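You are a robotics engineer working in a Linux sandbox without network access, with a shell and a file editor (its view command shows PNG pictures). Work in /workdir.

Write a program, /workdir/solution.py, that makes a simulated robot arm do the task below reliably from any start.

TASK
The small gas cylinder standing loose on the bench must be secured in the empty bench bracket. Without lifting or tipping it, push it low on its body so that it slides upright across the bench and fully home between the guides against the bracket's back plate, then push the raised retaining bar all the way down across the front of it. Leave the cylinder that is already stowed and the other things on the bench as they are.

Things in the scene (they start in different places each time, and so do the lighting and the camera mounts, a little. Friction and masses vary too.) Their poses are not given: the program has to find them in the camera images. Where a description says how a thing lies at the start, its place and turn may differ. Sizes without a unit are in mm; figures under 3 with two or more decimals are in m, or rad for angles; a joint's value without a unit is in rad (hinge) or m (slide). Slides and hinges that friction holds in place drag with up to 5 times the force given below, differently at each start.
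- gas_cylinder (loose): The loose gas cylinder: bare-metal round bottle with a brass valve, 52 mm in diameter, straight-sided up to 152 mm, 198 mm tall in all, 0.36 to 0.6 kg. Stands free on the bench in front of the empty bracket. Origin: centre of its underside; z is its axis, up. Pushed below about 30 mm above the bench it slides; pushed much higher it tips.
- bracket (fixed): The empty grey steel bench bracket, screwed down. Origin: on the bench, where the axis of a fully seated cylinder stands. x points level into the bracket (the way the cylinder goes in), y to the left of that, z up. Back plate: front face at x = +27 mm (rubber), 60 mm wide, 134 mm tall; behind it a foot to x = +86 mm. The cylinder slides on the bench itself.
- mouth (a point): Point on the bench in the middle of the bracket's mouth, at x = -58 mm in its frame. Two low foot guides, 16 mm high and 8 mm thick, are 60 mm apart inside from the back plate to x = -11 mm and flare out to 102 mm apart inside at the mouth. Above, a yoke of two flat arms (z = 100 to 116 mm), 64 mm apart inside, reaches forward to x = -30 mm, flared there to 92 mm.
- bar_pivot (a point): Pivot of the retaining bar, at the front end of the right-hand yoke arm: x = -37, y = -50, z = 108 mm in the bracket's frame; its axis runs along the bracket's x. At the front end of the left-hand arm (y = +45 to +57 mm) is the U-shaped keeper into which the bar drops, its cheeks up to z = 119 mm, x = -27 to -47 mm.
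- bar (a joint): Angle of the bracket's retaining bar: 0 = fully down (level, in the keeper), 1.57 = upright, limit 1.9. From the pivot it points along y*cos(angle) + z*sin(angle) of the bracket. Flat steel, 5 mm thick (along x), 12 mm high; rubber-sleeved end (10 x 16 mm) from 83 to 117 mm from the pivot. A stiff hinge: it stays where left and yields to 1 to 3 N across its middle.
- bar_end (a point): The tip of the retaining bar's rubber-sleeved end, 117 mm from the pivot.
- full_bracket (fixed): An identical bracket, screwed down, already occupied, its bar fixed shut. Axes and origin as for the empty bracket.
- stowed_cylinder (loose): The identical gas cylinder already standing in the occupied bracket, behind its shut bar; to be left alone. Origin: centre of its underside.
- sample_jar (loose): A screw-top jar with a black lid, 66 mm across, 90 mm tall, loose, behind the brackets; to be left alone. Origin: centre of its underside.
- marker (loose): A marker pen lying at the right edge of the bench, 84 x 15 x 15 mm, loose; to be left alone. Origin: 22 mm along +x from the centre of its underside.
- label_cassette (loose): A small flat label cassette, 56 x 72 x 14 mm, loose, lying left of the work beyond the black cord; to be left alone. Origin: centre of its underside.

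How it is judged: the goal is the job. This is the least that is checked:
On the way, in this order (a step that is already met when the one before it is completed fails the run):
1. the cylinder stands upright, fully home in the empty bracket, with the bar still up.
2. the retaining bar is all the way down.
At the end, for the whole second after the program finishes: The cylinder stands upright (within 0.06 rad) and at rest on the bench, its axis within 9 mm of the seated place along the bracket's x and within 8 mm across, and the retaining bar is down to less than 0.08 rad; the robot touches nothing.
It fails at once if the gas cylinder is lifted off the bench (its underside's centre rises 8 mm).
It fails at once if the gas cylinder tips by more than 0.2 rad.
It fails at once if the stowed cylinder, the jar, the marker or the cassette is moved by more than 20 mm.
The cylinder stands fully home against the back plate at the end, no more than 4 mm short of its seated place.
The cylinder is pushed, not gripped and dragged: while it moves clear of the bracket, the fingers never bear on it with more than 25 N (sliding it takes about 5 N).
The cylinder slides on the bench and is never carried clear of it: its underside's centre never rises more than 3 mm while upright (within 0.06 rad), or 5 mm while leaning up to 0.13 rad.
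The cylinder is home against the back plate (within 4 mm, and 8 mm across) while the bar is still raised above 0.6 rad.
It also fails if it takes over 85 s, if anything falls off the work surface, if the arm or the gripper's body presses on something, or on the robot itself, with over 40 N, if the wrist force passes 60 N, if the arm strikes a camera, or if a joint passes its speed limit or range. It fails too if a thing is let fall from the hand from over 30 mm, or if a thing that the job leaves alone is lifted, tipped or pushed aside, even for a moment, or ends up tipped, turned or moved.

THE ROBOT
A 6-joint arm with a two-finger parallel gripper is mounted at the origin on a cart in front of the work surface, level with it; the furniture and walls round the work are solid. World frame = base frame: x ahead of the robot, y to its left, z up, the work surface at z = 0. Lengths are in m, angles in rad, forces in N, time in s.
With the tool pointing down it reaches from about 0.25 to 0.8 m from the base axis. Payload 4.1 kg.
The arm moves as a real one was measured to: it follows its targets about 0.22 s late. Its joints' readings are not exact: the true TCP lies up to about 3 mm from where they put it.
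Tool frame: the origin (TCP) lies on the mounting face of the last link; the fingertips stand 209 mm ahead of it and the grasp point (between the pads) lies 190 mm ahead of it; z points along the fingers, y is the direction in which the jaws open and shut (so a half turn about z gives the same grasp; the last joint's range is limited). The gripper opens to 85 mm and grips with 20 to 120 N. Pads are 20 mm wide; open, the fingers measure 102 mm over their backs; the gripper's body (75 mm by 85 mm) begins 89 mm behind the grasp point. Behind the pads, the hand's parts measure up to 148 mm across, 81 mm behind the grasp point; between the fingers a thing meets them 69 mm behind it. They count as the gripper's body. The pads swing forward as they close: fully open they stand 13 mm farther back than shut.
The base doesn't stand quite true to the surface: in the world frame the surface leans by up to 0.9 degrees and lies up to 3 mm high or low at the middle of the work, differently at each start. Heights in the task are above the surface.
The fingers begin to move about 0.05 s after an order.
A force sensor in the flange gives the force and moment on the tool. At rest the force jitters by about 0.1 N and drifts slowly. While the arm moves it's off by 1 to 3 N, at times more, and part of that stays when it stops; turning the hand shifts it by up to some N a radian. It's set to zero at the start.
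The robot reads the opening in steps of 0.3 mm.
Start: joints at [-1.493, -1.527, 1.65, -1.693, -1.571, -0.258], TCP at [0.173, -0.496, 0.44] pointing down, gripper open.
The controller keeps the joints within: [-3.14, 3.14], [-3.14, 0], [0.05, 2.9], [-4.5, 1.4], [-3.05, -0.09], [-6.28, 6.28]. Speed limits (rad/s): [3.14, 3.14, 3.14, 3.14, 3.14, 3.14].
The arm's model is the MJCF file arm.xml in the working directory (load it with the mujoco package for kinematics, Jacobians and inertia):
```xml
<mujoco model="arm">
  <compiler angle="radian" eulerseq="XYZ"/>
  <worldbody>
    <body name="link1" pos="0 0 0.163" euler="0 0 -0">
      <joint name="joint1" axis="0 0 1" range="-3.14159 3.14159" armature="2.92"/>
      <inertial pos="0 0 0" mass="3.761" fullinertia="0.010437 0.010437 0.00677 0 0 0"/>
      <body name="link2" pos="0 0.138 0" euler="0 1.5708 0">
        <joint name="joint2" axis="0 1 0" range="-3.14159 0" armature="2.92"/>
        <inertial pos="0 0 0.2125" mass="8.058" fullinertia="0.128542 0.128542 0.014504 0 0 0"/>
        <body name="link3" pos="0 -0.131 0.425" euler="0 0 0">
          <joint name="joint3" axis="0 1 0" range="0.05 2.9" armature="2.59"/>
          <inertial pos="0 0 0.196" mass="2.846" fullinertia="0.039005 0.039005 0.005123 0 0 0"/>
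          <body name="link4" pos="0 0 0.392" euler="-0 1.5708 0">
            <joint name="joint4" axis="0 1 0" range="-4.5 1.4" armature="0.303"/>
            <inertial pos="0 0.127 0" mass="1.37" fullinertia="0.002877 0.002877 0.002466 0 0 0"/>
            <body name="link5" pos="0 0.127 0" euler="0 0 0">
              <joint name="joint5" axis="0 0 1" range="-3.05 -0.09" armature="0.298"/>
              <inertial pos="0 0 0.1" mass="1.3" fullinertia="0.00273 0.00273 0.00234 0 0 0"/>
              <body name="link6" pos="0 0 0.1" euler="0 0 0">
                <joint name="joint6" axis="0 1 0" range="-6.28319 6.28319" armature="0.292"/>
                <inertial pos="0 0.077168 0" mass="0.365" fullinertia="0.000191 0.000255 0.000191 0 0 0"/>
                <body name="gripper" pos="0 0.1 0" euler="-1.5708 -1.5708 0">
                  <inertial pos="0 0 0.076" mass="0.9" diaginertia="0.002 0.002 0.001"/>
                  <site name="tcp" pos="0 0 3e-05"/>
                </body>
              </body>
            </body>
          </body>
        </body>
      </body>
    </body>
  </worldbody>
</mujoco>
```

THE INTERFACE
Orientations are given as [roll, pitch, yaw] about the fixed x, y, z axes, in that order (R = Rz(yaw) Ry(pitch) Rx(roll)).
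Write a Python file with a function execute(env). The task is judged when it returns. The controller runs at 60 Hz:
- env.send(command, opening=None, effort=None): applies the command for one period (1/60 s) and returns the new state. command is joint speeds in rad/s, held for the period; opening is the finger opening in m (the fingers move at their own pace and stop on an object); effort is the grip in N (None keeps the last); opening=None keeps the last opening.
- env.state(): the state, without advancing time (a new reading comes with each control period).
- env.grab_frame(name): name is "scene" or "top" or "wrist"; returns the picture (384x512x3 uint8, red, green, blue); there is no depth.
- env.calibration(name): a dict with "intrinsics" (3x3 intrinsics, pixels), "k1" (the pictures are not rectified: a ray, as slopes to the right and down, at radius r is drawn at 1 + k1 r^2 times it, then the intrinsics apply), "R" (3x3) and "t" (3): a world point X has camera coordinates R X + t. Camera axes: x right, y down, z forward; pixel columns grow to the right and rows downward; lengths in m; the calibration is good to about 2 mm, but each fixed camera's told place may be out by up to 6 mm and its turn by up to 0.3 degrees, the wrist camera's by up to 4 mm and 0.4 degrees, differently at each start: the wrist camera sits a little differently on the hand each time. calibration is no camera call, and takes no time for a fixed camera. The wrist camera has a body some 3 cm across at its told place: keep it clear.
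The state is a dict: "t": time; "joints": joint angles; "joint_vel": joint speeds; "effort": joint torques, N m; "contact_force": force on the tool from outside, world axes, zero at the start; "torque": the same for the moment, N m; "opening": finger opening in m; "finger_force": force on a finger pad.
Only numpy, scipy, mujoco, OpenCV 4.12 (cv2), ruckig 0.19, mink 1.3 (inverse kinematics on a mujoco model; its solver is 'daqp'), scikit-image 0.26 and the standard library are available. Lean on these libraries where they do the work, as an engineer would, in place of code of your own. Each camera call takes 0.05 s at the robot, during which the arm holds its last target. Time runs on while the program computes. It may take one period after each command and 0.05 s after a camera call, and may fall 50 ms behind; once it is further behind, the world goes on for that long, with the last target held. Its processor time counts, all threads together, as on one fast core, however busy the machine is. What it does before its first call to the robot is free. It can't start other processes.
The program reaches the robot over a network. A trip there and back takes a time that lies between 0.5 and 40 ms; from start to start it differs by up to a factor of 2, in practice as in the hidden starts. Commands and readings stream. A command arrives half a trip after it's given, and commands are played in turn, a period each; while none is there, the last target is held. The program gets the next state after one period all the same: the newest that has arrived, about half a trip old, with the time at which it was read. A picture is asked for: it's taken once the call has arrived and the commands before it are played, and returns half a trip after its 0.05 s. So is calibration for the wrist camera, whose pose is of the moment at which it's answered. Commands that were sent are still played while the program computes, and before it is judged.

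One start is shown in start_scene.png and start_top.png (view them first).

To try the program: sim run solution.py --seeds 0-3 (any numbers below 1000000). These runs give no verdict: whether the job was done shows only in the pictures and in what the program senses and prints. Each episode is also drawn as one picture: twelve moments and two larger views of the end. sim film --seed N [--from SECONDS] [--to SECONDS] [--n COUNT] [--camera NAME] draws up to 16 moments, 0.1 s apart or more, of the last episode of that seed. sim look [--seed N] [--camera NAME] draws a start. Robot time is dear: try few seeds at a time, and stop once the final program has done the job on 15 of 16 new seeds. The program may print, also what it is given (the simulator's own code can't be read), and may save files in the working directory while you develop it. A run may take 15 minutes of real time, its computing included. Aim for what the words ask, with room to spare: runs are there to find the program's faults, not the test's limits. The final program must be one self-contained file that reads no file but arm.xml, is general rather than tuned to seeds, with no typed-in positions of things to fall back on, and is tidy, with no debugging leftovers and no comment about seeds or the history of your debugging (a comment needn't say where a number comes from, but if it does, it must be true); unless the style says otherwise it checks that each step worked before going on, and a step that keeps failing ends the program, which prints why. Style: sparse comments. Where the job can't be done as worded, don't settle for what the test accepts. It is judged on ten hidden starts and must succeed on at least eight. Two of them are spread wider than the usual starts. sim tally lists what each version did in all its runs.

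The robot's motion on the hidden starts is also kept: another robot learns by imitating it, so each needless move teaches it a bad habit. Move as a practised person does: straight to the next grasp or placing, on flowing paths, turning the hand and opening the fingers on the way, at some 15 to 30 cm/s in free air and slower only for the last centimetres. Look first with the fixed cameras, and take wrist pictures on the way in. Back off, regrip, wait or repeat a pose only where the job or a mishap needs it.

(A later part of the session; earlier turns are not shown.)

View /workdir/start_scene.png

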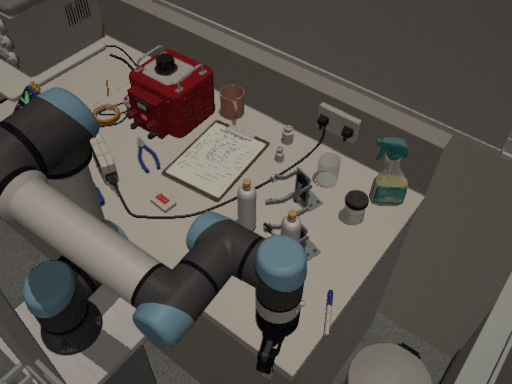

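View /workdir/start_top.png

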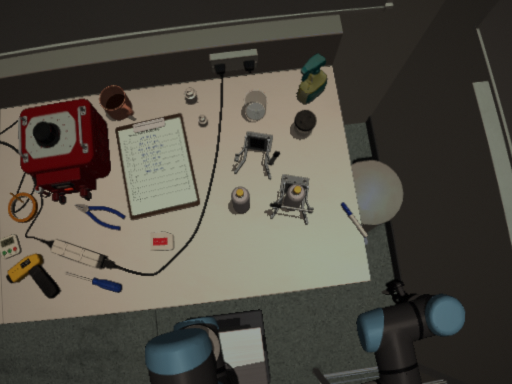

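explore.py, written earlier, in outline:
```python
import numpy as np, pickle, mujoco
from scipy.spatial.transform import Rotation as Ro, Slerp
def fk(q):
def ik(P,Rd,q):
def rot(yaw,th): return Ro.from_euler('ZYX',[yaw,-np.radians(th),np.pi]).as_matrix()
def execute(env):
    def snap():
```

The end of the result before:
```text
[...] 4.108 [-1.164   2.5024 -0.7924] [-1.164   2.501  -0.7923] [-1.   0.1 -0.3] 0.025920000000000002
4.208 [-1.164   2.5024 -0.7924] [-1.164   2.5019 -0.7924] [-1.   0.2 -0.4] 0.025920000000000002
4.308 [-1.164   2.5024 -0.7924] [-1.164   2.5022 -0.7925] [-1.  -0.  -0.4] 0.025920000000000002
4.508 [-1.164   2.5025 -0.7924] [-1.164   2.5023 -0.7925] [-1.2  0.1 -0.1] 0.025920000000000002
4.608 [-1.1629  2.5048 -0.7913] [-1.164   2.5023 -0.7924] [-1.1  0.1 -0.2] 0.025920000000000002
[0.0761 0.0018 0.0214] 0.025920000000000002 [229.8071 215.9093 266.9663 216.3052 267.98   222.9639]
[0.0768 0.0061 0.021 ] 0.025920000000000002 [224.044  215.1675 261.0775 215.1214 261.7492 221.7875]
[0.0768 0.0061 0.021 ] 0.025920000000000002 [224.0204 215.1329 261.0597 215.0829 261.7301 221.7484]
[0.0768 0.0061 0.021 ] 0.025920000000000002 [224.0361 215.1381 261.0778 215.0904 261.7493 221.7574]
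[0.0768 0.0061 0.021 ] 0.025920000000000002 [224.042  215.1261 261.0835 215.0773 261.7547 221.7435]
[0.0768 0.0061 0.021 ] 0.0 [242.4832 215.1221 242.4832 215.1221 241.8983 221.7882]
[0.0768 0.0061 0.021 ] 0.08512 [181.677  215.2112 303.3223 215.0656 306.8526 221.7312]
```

```bash
cd /workdir; python - <<'E'
import pickle,glob,cv2,numpy as np
T=[]
g=lambda im:(255*(im/255.)**.6).astype(np.uint8)
for f in sorted(glob.glob('data/start_*')):
    im,c=pickle.load(open(f,'rb'))['wrist']
    t=cv2.resize(g(im[200:320,110:380,::-1]),None,fx=2.4,fy=2.4,interpolation=cv2.INTER_CUBIC)
    for u in (177,307): cv2.circle(t,(int((u-110+.5)*2.4),int((221.7-200+.5)*2.4)),2,(0,0,255),-1)
    T.append(t)
cv2.imwrite('pics/a.png',np.vstack([np.hstack(T[i:i+3]) for i in range(0,12,3)]))
log,pics=pickle.load(open('data/explore.pkl','rb'))
Z=[cv2.resize(g(pics[i][0][y:y+150,x:x+160,::-1]),None,fx=6,fy=6,interpolation=cv2.INTER_CUBIC) for i,x,y in ((1,190,0),(5,190,70),(6,170,100),(3,165,190))]
cv2.imwrite('pics/b.png',np.vstack([np.hstack(Z[:2]),np.hstack(Z[2:])]))
E
```

View /workdir/pics/a.png

View /workdir/pics/b.png

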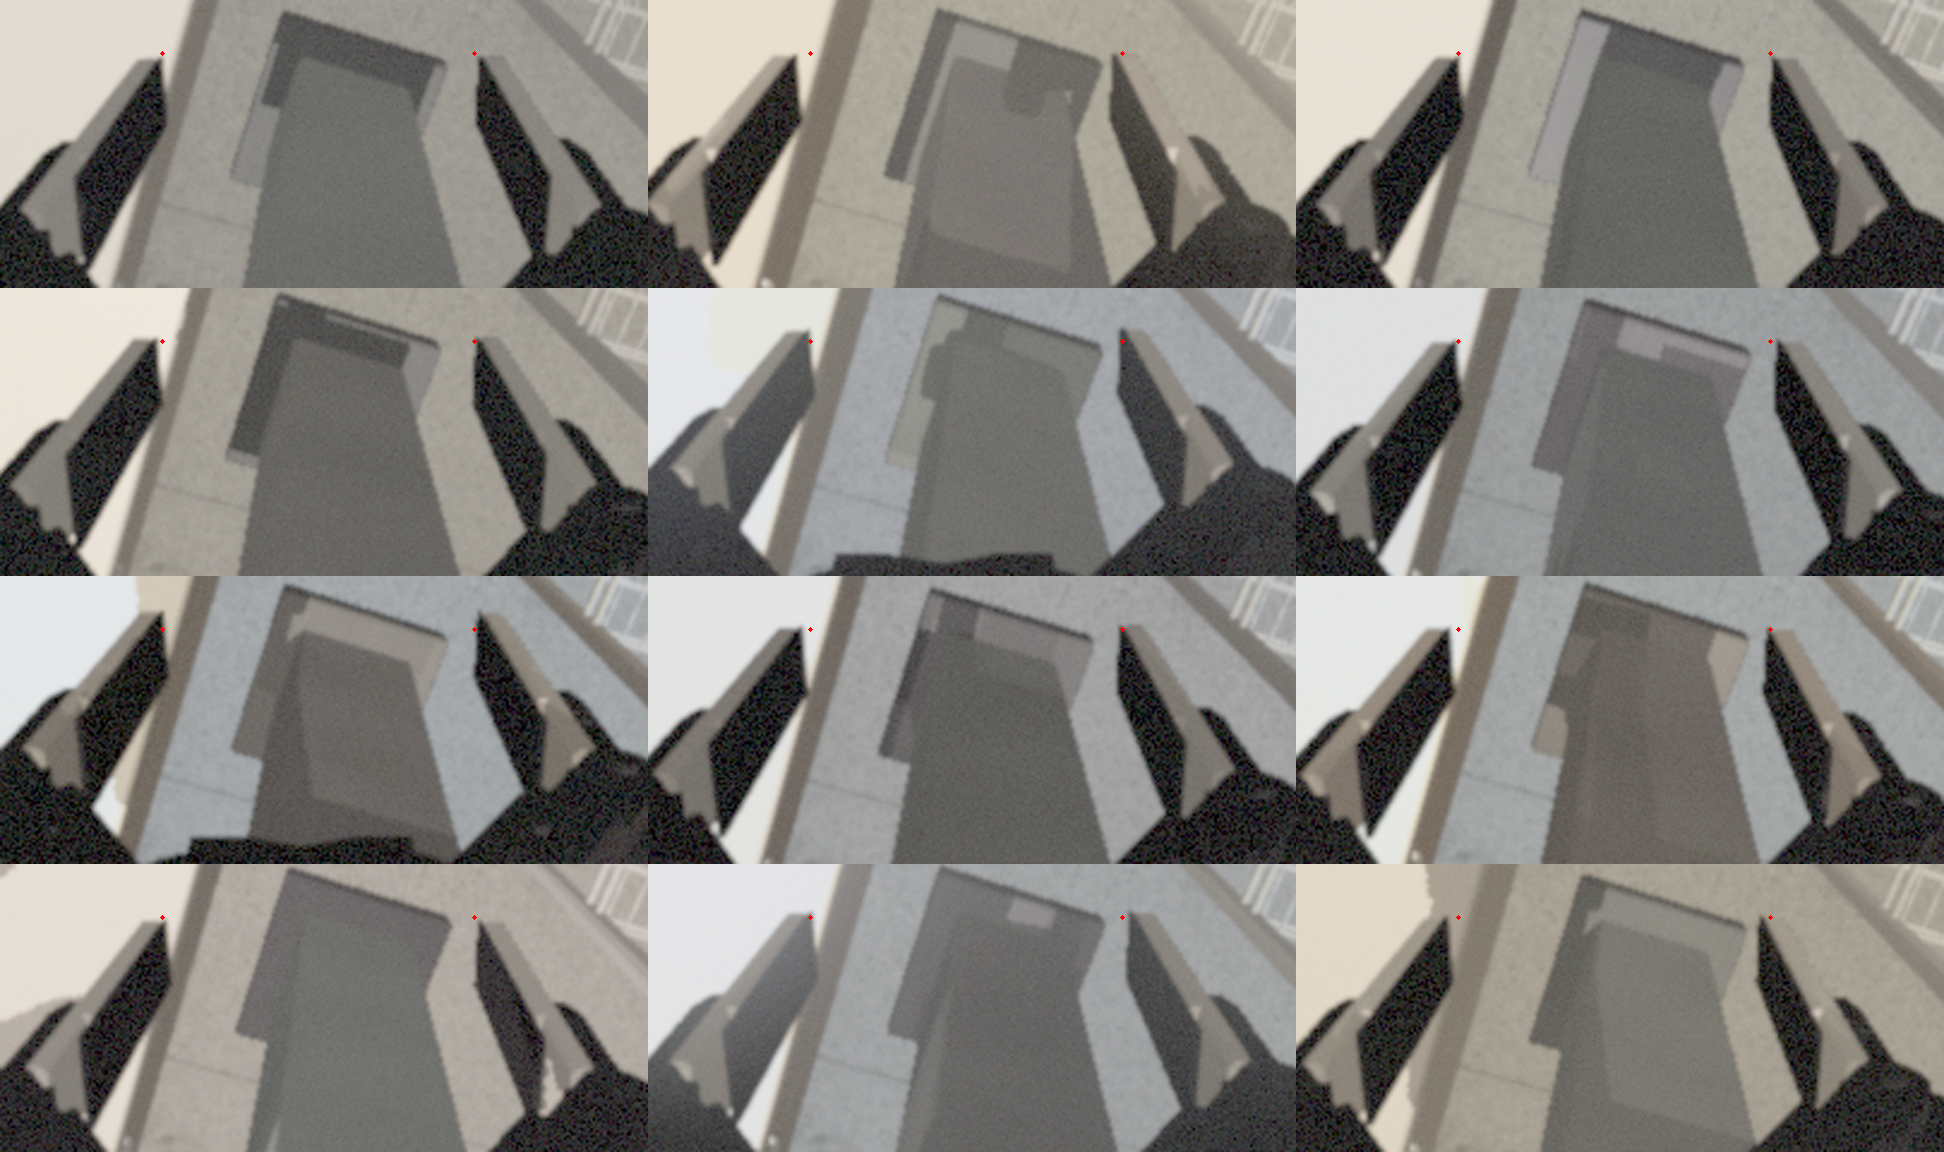

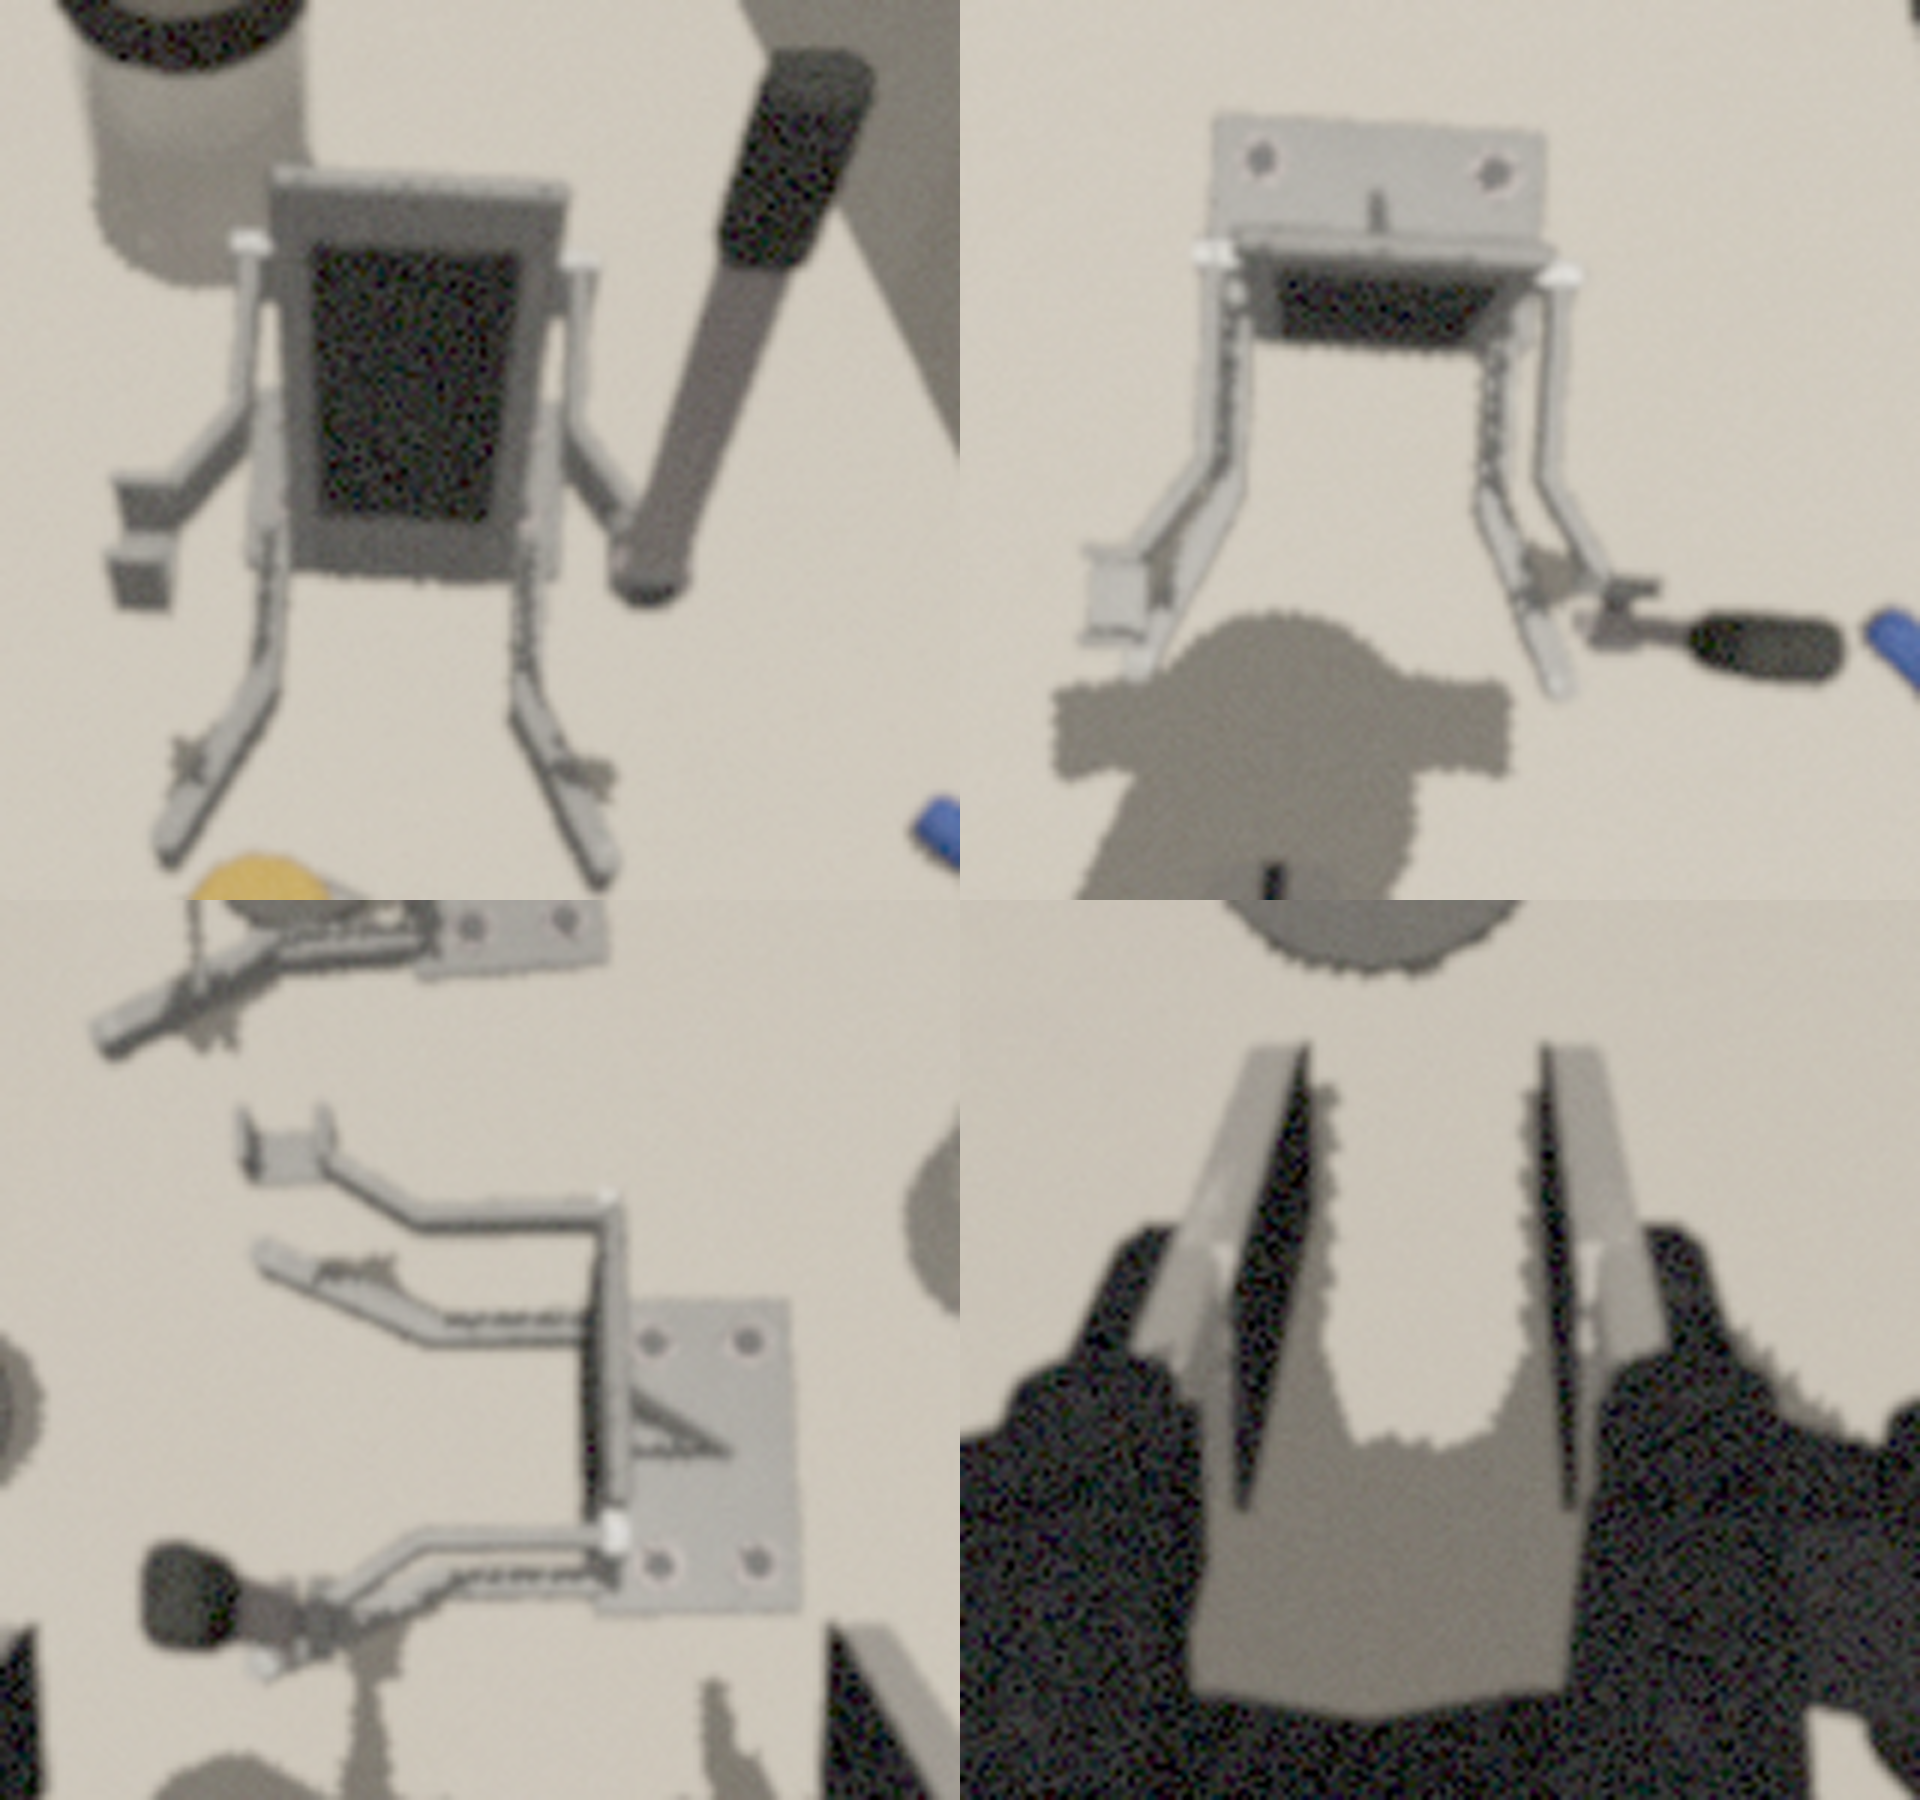

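```bash
cd /workdir; cat > vis.py <<'E'
import itertools
import os

import cv2
import mujoco
import numpy as np
from scipy.interpolate import BSpline
from scipy.ndimage import map_coordinates
from scipy.optimize import approx_fprime
from scipy.spatial.transform import Rotation
from skimage.feature import peak_local_max

cv2.setNumThreads(1)

DT = 1 / 60
FINGER_SHUT, FINGER_OPEN = 0.209, 0.196
PAD_HALF_WIDTH = 0.011
RADIUS, BODY_HEIGHT, HEIGHT, VALVE_RADIUS = 0.026, 0.152, 0.198, 0.0105
PIVOT = np.array([-0.037, -0.050, 0.108])


class Failure(Exception):
    pass


def rot(vector):
    return cv2.Rodrigues(np.array(vector, float))[0]


def unit(v):
    return v / np.linalg.norm(v, axis=-1, keepdims=True)


# ---------------------------------------------------------------- scene model

BRACKET, BAR, CYLINDER = range(3)

# Layout of the estimate. The cylinder is placed in the bracket's frame; the cameras' mounting errors are in their own.
SEAT, YAW, LEAN, ANGLE, PLACE = slice(0, 3), 3, slice(4, 6), 6, slice(7, 9)
MOUNT = {"top": slice(9, 15), "wrist": slice(15, 21)}
SIGMA = np.r_[0.02, 0.02, 0.003, 0.1, 0.007, 0.007, 0.3, 0.02, 0.02,
              [0.004] * 3, [0.003] * 3, [0.002] * 3, [0.003] * 3]


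def box(body, x, y, z):
    limits = np.array([x, y, z]) / 1000
    return body, limits.mean(1), np.ptp(limits, axis=1) / 2, 0.0


def wall(a, b, thickness, z, side):
    """Box of the bracket whose inner face runs from a to b."""
    a, b = np.array([a, b]) * [1, side] / 1000
    along = unit(b - a)
    centre = (a + b) / 2 + side * thickness / 2000 * np.array([-along[1], along[0]])
    half = [np.linalg.norm(b - a) / 2, thickness / 2000, np.ptp(z) / 2000]
    return BRACKET, np.r_[centre, np.mean(z) / 1000], np.array(half), np.arctan2(along[1], along[0])


BOXES = [
    box(BRACKET, (27, 29), (-22, 22), (18, 118)),
    box(BRACKET, (29, 35), (-30, 30), (0, 134)),
    box(BRACKET, (32, 86), (-42, 42), (0, 4)),
    box(BRACKET, (-47, -44), (45, 57), (97, 119)),
    box(BRACKET, (-30, -27), (45, 57), (97, 119)),
    box(BAR, (-2.5, 2.5), (0, 83), (-6, 6)),
    box(BAR, (-5, 5), (83, 117), (-8, 8)),
] + [wall(*part, side) for side in (1, -1) for part in (
    ((-11, 30), (30, 30), 8, (0, 16)), ((-58, 51), (-11, 30), 8, (0, 16)),
    ((-8, 32), (33, 32), 5, (100, 116)), ((-30, 46), (-8, 32), 5, (100, 116)))]


def box_edges(spacing=0.005):
    """Points along the boxes' edges: body, position, direction and the normals of the two faces that meet."""
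    bodies, rows = [], []
    for body, centre, half, yaw in BOXES:
        axes = rot([0, 0, yaw]).T
        for i, a, b in itertools.product(range(3), (1, -1), (1, -1)):
            j, k = (i + 1) % 3, (i + 2) % 3
            count = int(2 * half[i] / spacing)
            for u in np.linspace(-1, 1, count + 2)[1:-1] if count > 1 else []:
                point = centre + u * half[i] * axes[i] + a * half[j] * axes[j] + b * half[k] * axes[k]
                bodies.append(body)
                rows.append([point, axes[i], a * axes[j], b * axes[k]])
    return np.array(bodies), np.array(rows)


def occluder_model():
    spec = mujoco.MjSpec()
    bodies = [spec.worldbody.add_body(mocap=True) for _ in range(3)]
    kind = mujoco.mjtGeom
    for body, centre, half, yaw in BOXES:
        bodies[body].add_geom(type=kind.mjGEOM_BOX, pos=centre, size=half, quat=[np.cos(yaw / 2), 0, 0, np.sin(yaw / 2)])
    for radius, top in ((RADIUS, BODY_HEIGHT), (VALVE_RADIUS, HEIGHT)):
        bodies[CYLINDER].add_geom(type=kind.mjGEOM_CYLINDER, pos=[0, 0, top / 2], size=[radius - 0.001, top / 2 - 0.001, 0])
    bodies[CYLINDER].add_geom(type=kind.mjGEOM_SPHERE, pos=[0, 0, BODY_HEIGHT], size=[RADIUS - 0.001, 0, 0])
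    model = spec.compile()
    return model, mujoco.MjData(model)


EDGE_BODY, EDGES = box_edges()
OCCLUDERS = occluder_model()


def frames(p):
    """Rotations and origins of the bracket, the bar and the cylinder."""
    R = rot([*p[LEAN], 0]) @ rot([0, 0, p[YAW]])
    return np.array([R, R @ rot([p[ANGLE], 0, 0]), R]), p[SEAT] + np.array([[0, 0, 0], PIVOT, [*p[PLACE], 0]]) @ R.T


def to_world(p, body, points):
    R, origin = frames(p)
    return np.einsum("nij,nj->ni", R[body], points) + origin[body]


def cylinder_outline(eye):
    """Points, directions and outward normals of the sides, the foot and the valve, seen from `eye`."""
    facing, spread = np.arctan2(eye[1], eye[0]), np.arccos(min(RADIUS / np.hypot(*eye[:2]), 1))
    rows = []
    for angles, radius, heights, upright in (
            ([-spread, spread], RADIUS, np.linspace(0.008, 0.145, 24), True),
            (np.linspace(-0.85, 0.85, 16) * spread, RADIUS, [0.0005], False),
            (np.linspace(0.55, 1.45, 10) * np.pi, VALVE_RADIUS, [HEIGHT - 0.001], False)):
        for a, z in itertools.product(facing + np.array(angles), heights):
            c, s = np.cos(a), np.sin(a)
            rows.append([[radius * c, radius * s, z], [0, 0, 1] if upright else [-s, c, 0], [c, s, 0]])
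    return np.array(rows)


def outline(p, eye, wanted):
    """The unhidden outline points of the wanted bodies: body, and rows of position, direction, outward."""
    R, origin = frames(p)
    eyes = np.einsum("bji,bj->bi", R, eye - origin)
    front = np.einsum("nfi,ni->nf", EDGES[:, 2:], eyes[EDGE_BODY] - EDGES[:, 0]) > 0
    keep = (front[:, 0] != front[:, 1]) & np.isin(EDGE_BODY, wanted)
    body, rows = EDGE_BODY[keep], np.stack([EDGES[keep, 0], EDGES[keep, 1], EDGES[keep, 2:].sum(1)], 1)
    if CYLINDER in wanted:
        extra = cylinder_outline(eyes[CYLINDER])
        body, rows = np.r_[body, [CYLINDER] * len(extra)], np.concatenate([rows, extra])
    model, data = OCCLUDERS
    data.mocap_pos[:] = origin
    data.mocap_quat[:] = Rotation.from_matrix(R).as_quat(scalar_first=True)
    mujoco.mj_kinematics(model, data)
    rays = to_world(p, body, rows[:, 0] + 0.0003 * rows[:, 2]) - eye
    hits = np.array([mujoco.mj_ray(model, data, eye, ray, None, 1, -1, None) for ray in rays])
    seen = (hits < 0) | (hits > 0.999)
    return body[seen], rows[seen]


# ---------------------------------------------------------------- vision

class View:
    def __init__(self, name, image, calibration, last_row=382):
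        self.name, self.image, self.last_row = name, image, last_row
        self.K, self.k1, self.R, self.t = (calibration[key] for key in ("intrinsics", "k1", "R", "t"))
        self.eye = -self.R.T @ self.t
        self.shade = np.log(image.astype(np.float32) @ np.float32([0.25, 0.35, 0.4]) + 40)
        self.gradient = np.array([cv2.Sobel(self.shade, -1, 1, 0), cv2.Sobel(self.shade, -1, 0, 1)]) / 8

    def project(self, p, points):
        error = p[MOUNT[self.name]]
        c = (points @ self.R.T + self.t + error[:3]) @ rot(error[3:]).T
        slope = c[:, :2] / np.maximum(c[:, 2:], 0.01)
        return slope * (1 + self.k1 * (slope ** 2).sum(1, keepdims=True)) @ self.K[:2, :2].T + self.K[:2, 2]

    def back_project(self, pixel, z):
        slope = cv2.undistortPoints(np.array([[pixel]], float), self.K, np.array([self.k1, 0, 0, 0]))[0, 0]
        ray = self.R.T @ np.r_[slope, 1]
        return self.eye + ray * (z - self.eye[2]) / ray[2]

    def edges(self, p, wanted):
        """Expected edges: pixels, outward normals, and a function giving the pixels for another estimate."""
        body, rows = outline(p, self.eye, wanted)
        return self.trace(p, rows, lambda q, points, keep: self.project(q, to_world(q, body[keep], points)))

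    def trace(self, p, rows, project):
        pixels, ahead, outside = (project(p, rows[:, 0] + step, slice(None)) for step in (0, rows[:, 1] / 1e4, rows[:, 2] / 1e4))
        normals = unit((ahead - pixels)[:, ::-1] * [1, -1])
        normals *= np.sign(((outside - pixels) * normals).sum(1, keepdims=True))
        keep = (pixels > 2).all(1) & (pixels < [self.image.shape[1] - 3, self.last_row]).all(1)
        return pixels[keep], normals[keep], lambda q: project(q, rows[keep, 0], keep)

    def match(self, pixels, normals, reach):
        """Best whole-pixel shift of a dark shape's edges, and its score."""
        shifts = np.mgrid[-reach:reach + 1, -reach:reach + 1].reshape(2, -1).T
        at = np.round(pixels).astype(int) @ [1, self.image.shape[1]]
        at = at + (shifts @ [1, self.image.shape[1]])[:, None]
        gx, gy = (g.take(at, mode="clip") for g in self.gradient)
        across = gx * normals[:, 0] + gy * normals[:, 1]
        along = gx * normals[:, 1] - gy * normals[:, 0]
        score = np.clip(across - np.abs(along), 0, 0.12).sum(1) / (0.12 * max(len(pixels), 1))
        return shifts[score.argmax()], score.max()

    def measure(self, pixels, normals, reach):
        """Distance along each normal to the edge in the picture, and how clear that edge is (0 to 1)."""
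        steps = np.arange(-reach, reach + 0.01, 0.25)
        at = (pixels[:, None] + steps[:, None] * normals[:, None]).T[::-1]
        gx, gy = (map_coordinates(g, at, order=1, mode="nearest").T for g in self.gradient)
        across = gx * normals[:, :1] + gy * normals[:, 1:]
        strength = np.maximum(across, -0.3 * across)
        peaks = strength[:, 1:-1] * (strength[:, 1:-1] >= np.maximum(strength[:, :-2], strength[:, 2:]))
        clarity = np.minimum(peaks / 0.08, 1) * (peaks > 0.015)
        best = ((clarity + peaks) * np.exp(-(steps[1:-1] / reach) ** 2)).argmax(1)
        return steps[1:-1][best], clarity[np.arange(len(best)), best]


class PadView(View):
    """Wrist picture of the open fingers' black pads, with the camera placed in the tool frame."""

    def edges(self, p, wanted):
        rows = []
        for side, u in itertools.product((1, -1), np.linspace(0.1, 0.9, 12)):
            y = side * 0.0428
            rows.append([[(2 * u - 1) * PAD_HALF_WIDTH, y, FINGER_OPEN], [1, 0, 0], [0, 0, 1]])
            rows += [[[x * PAD_HALF_WIDTH, y, FINGER_OPEN - 0.033 * u], [0, 0, 1], [x, 0, 0]] for x in (1, -1)]
        return self.trace(p, np.array(rows), lambda q, points, keep: self.project(q, points))


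def find_valves(top):
    h, w = top.image.shape[:2]
    tint = top.image / np.percentile(top.image[h // 4:-h // 4:3, w // 4:-w // 4:3], 65, axis=(0, 1))
    brass = (tint @ [0.5, 0.5, -1] > 0.35).astype(np.uint8)
    _, _, stats, centres = cv2.connectedComponentsWithStats(brass)
    valves = [top.back_project(centre, HEIGHT - 0.003)[:2] for centre, (_, _, bw, bh, area) in zip(centres, stats)
              if 15 < area < 110 and max(bw, bh) < 14 and area > 0.5 * bw * bh]
    return np.array([v for v in valves if 0.25 < np.linalg.norm(v) < 0.85]).reshape(-1, 2)


def survey(top):
    """First estimate: a bracket round a dark rubber face, with no cylinder in it but one in front of it."""
    valves = find_valves(top)
    best_score, best = 0, None
    darkness = -cv2.blur(top.shade, (11, 7))
    spots = [top.back_project(peak[::-1], 0.068)[:2] for peak in peak_local_max(darkness, min_distance=8)]
    spots = [spot for spot in spots if len(valves) and 0.08 < np.linalg.norm(valves - spot, axis=1).min() < 0.3]
    for spot, turn in itertools.product(spots[:8], np.arange(-1.0, 1.01, 0.05)):
        p = np.zeros(len(SIGMA))
        p[YAW], p[ANGLE] = np.arctan2(spot[1], spot[0]) + turn, np.pi / 2
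        axes = rot([0, 0, p[YAW]])[:2, :2]
        p[:2] = spot - 0.027 * axes[:, 0]
        places = (valves - p[:2]) @ axes
        askew = np.abs(np.arctan2(places[:, 1], -places[:, 0]))
        p[PLACE] = places[askew.argmin()]
        if askew.min() > 0.6 or not 0.06 < -p[PLACE][0] < 0.3:
            continue
        shift, score = top.match(*top.edges(p, [BRACKET])[:2], 4)
        if score > best_score:
            p[:2] = top.back_project(top.project(p, p[None, SEAT])[0] + shift, 0)[:2]
            p[PLACE] = (valves[askew.argmin()] - p[:2]) @ axes
            best_score, best = score, p
    if best_score < 0.25:
        raise Failure("the top camera shows no empty bracket with a cylinder in front of it")
    return best, best_score


class Estimator:
    """Fits the model's edges to all pictures at once. The generators yield between short slices of work."""

    def __init__(self, p):
        self.p, self.prior = p.copy(), p.copy()
        self.views = []
        self.support = np.zeros(3)

    def add(self, view, wanted):
        self.views.append((view, wanted))

    def forget(self, body):
        self.views = [(view, [b for b in wanted if b != body]) for view, wanted in self.views]

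    def align(self, view, wanted, indices, reach):
        """Coarse search: change the given parameters so as to shift the edges onto the picture."""
        pixels, normals, project = view.edges(self.p, wanted)
        yield
        if len(pixels) > 20:
            shift, _ = view.match(pixels, normals, reach)
            yield
            J = approx_fprime(self.p, lambda q: project(q).mean(0), 1e-6)[:, indices]
            self.p[indices] += np.linalg.solve(J, shift)

    def scan_bar(self, view, angles):
        scores, p = [], self.p.copy()
        for p[ANGLE] in angles:
            pixels, normals, _ = view.edges(p, [BAR])
            scores.append(view.match(pixels, normals, 1)[1] * np.sqrt(len(pixels)))
            if len(scores) % 8 == 0:
                yield
        self.p[ANGLE] = self.prior[ANGLE] = angles[np.argmax(scores)]

    def refine(self, reaches):
        for reach in reaches:
            H, g = np.diag(SIGMA ** -2), (self.prior - self.p) / SIGMA ** 2
            for view, wanted in self.views:
                pixels, normals, project = view.edges(self.p, wanted)
                if len(pixels) < 5:
                    continue
                offset, clarity = view.measure(pixels, normals, reach)
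                J = approx_fprime(self.p, lambda q: (project(q) * normals).sum(1), 1e-6)
                weight = 0.5 * clarity / (1 + (3 * offset / reach) ** 2)
                H, g = H + J.T * weight @ J, g + J.T @ (weight * offset)
                yield
            self.p = self.p + np.linalg.solve(H, g)

    def agreement(self, view, body):
        """Share of a body's expected edge points that the picture confirms."""
        pixels, normals, _ = view.edges(self.p, [body])
        if len(pixels) < 10:
            return 0.0
        offset, clarity = view.measure(pixels, normals, 3)
        return np.mean((np.abs(offset) <= 1) & (clarity > 0.2))
E
cat > tv.py <<'E'
import pickle,glob,time,sys
from vis import *
from explore import fk
np.set_printoptions(precision=4,suppress=True,linewidth=170)
def run(g):
    n=0;mx=0;t=time.process_time()
    for _ in g: n+=1;t1=time.process_time();mx=max(mx,t1-t);t=t1
    return n,round(mx*1e3,1)
def draw(view,p,wanted,z=3,size=(160,160),c=None):
    px,n,_=view.edges(p,wanted);c=(px.min(0)+px.max(0))/2 if c is None else c
    x0=int(np.clip(c[0]-size[0]//2,0,512-size[0]));y0=int(np.clip(c[1]-size[1]//2,0,384-size[1]))
    im=cv2.resize((255*(view.image[y0:y0+size[1],x0:x0+size[0],::-1]/255)**.7).astype(np.uint8),None,fx=z,fy=z,interpolation=cv2.INTER_CUBIC)
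    for q in px: cv2.circle(im,tuple(np.round(((q-[x0,y0]+.5)*z-.5)*16).astype(int).tolist()),18,(0,0,255),-1,cv2.LINE_AA,4)
    return im
def start(D):
    top=View('top',*D['top']);t=time.process_time();p,sc=survey(top);t=time.process_time()-t
    e=Estimator(p);P,R=fk(D['state']['joints']);c=dict(D['wrist'][1]);c['t']=c['t']+c['R']@P;c['R']=c['R']@R
    pads=PadView('wrist',D['wrist'][0],c)
    run(e.align(pads,[],[15,16],12));run(e.scan_bar(top,np.arange(.9,1.95,.04)))
    e.add(pads,[]);e.add(top,[0,1,2]);r=run(e.refine([3,2,2]))
    print(round(sc,2),round(t,2),r,e.p[:9],e.p[15:]*1000,[round(e.agreement(top,b),2) for b in range(3)],e.agreement(pads,0))
    return e,top,pads
if __name__=='__main__':
    T=[];U=[]
    for f in sorted(glob.glob('data/start_*')):
        e,top,pads=start(pickle.load(open(f,'rb')));T.append(draw(top,e.p,[0,1,2],4,(120,110)));U.append(draw(pads,e.p,[],3,(210,90)))
    cv2.imwrite('pics/a.png',np.vstack([np.hstack(T[i:i+4]) for i in range(0,12,4)]))
    cv2.imwrite('pics/b.png',np.vstack([np.hstack(U[i:i+3]) for i in range(0,12,3)]))
E
python tv.py
```

```text
0.68 0.12 (6, 3.9) [ 0.6093 -0.2014 -0.0001 -0.5382 -0.0033  0.0031  1.5649 -0.1741  0.0162] [ 0.8055  0.0976 -2.1248 -0.2132 -0.0061 -0.4643] [np.float64(0.83), np.float64(0.84), np.float64(0.84)] 0.9444444444444444
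0.69 0.16 (6, 4.0) [ 0.5968 -0.3071 -0.0009 -0.2677  0.0007  0.0034  1.7285 -0.1425 -0.0157] [-2.6058 -0.4396 -2.0099  0.0535 -1.6119 -0.2648] [np.float64(0.73), np.float64(0.76), np.float64(1.0)] 0.8611111111111112
0.62 0.09 (6, 4.0) [ 0.61   -0.2135 -0.0001 -0.4936 -0.0031  0.0011  1.2344 -0.1488  0.0005] [ 0.3414  0.4838 -0.8368 -0.1615  0.1213 -0.1957] [np.float64(0.8), np.float64(0.76), np.float64(0.95)] 0.9027777777777778
0.67 0.13 (6, 4.0) [ 0.5843 -0.345  -0.0003 -0.3675  0.001  -0.0055  1.615  -0.1505  0.0151] [-0.1591 -1.744  -3.3328  0.415  -0.3706 -0.1576] [np.float64(0.81), np.float64(0.77), np.float64(0.95)] 0.8472222222222222
0.6 0.13 (6, 3.8) [ 0.6345 -0.2762 -0.0006 -0.5483 -0.0035  0.0019  1.3807 -0.1412  0.0298] [-0.0914 -3.4749  0.5774  1.4019 -0.2178 -0.3245] [np.float64(0.66), np.float64(0.8), np.float64(1.0)] 0.9861111111111112
0.53 0.11 (6, 4.0) [ 0.6043 -0.2621  0.     -0.4324 -0.0013  0.001   1.4561 -0.135   0.0219] [ 0.917  -1.3243 -3.6971  0.2688  0.1159 -0.1722] [np.float64(0.68), np.float64(0.79), np.float64(1.0)] 0.8194444444444444
0.63 0.1 (6, 4.0) [ 0.5012 -0.3119 -0.     -0.4712  0.0036 -0.0029  1.3536 -0.1338  0.0241] [ 0.7459 -4.6986 -1.2269  1.8216  0.1821 -0.1898] [np.float64(0.76), np.float64(0.81), np.float64(1.0)] 0.8333333333333334
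0.62 0.12 (6, 3.9) [ 0.5576 -0.2903  0.0006 -0.4772  0.0047 -0.0052  1.5208 -0.1563 -0.0004] [-1.0773 -1.5388 -2.64    0.4054 -0.8383 -0.3148] [np.float64(0.75), np.float64(1.0), np.float64(1.0)] 0.7777777777777778
0.69 0.1 (6, 3.8) [ 0.6165 -0.2518  0.0003 -0.3089  0.0006  0.0006  1.4624 -0.1666  0.0208] [-1.3848 -0.8148 -2.266   0.1742 -0.8451 -0.381 ] [np.float64(0.79), np.float64(0.92), np.float64(1.0)] 0.8333333333333334
0.57 0.09 (6, 3.9) [ 0.5417 -0.2475 -0.0001 -0.5355 -0.0046 -0.0009  1.321  -0.1633 -0.0238] [ 1.02    0.4759 -0.0745 -0.0762  0.5008 -0.1033] [np.float64(0.73), np.float64(0.66), np.float64(1.0)] 0.9166666666666666
0.68 0.09 (6, 3.9) [ 0.6057 -0.3019 -0.0004 -0.3078 -0.002  -0.0012  1.2991 -0.1398  0.0329] [ 1.2931 -2.3897 -2.042   0.7663  0.6666 -0.0383] [np.float64(0.73), np.float64(0.85), np.float64(1.0)] 1.0
0.6 0.14 (6, 3.9) [ 0.5638 -0.2485 -0.0001 -0.5138  0.0032  0.0047  1.6123 -0.1443  0.0192] [-2.568  -0.3423  0.2018  0.1935 -1.1819 -0.02  ] [np.float64(0.71), np.float64(0.83), np.float64(0.92)] 0.9166666666666666
```

View /workdir/pics/a.png

View /workdir/pics/b.png

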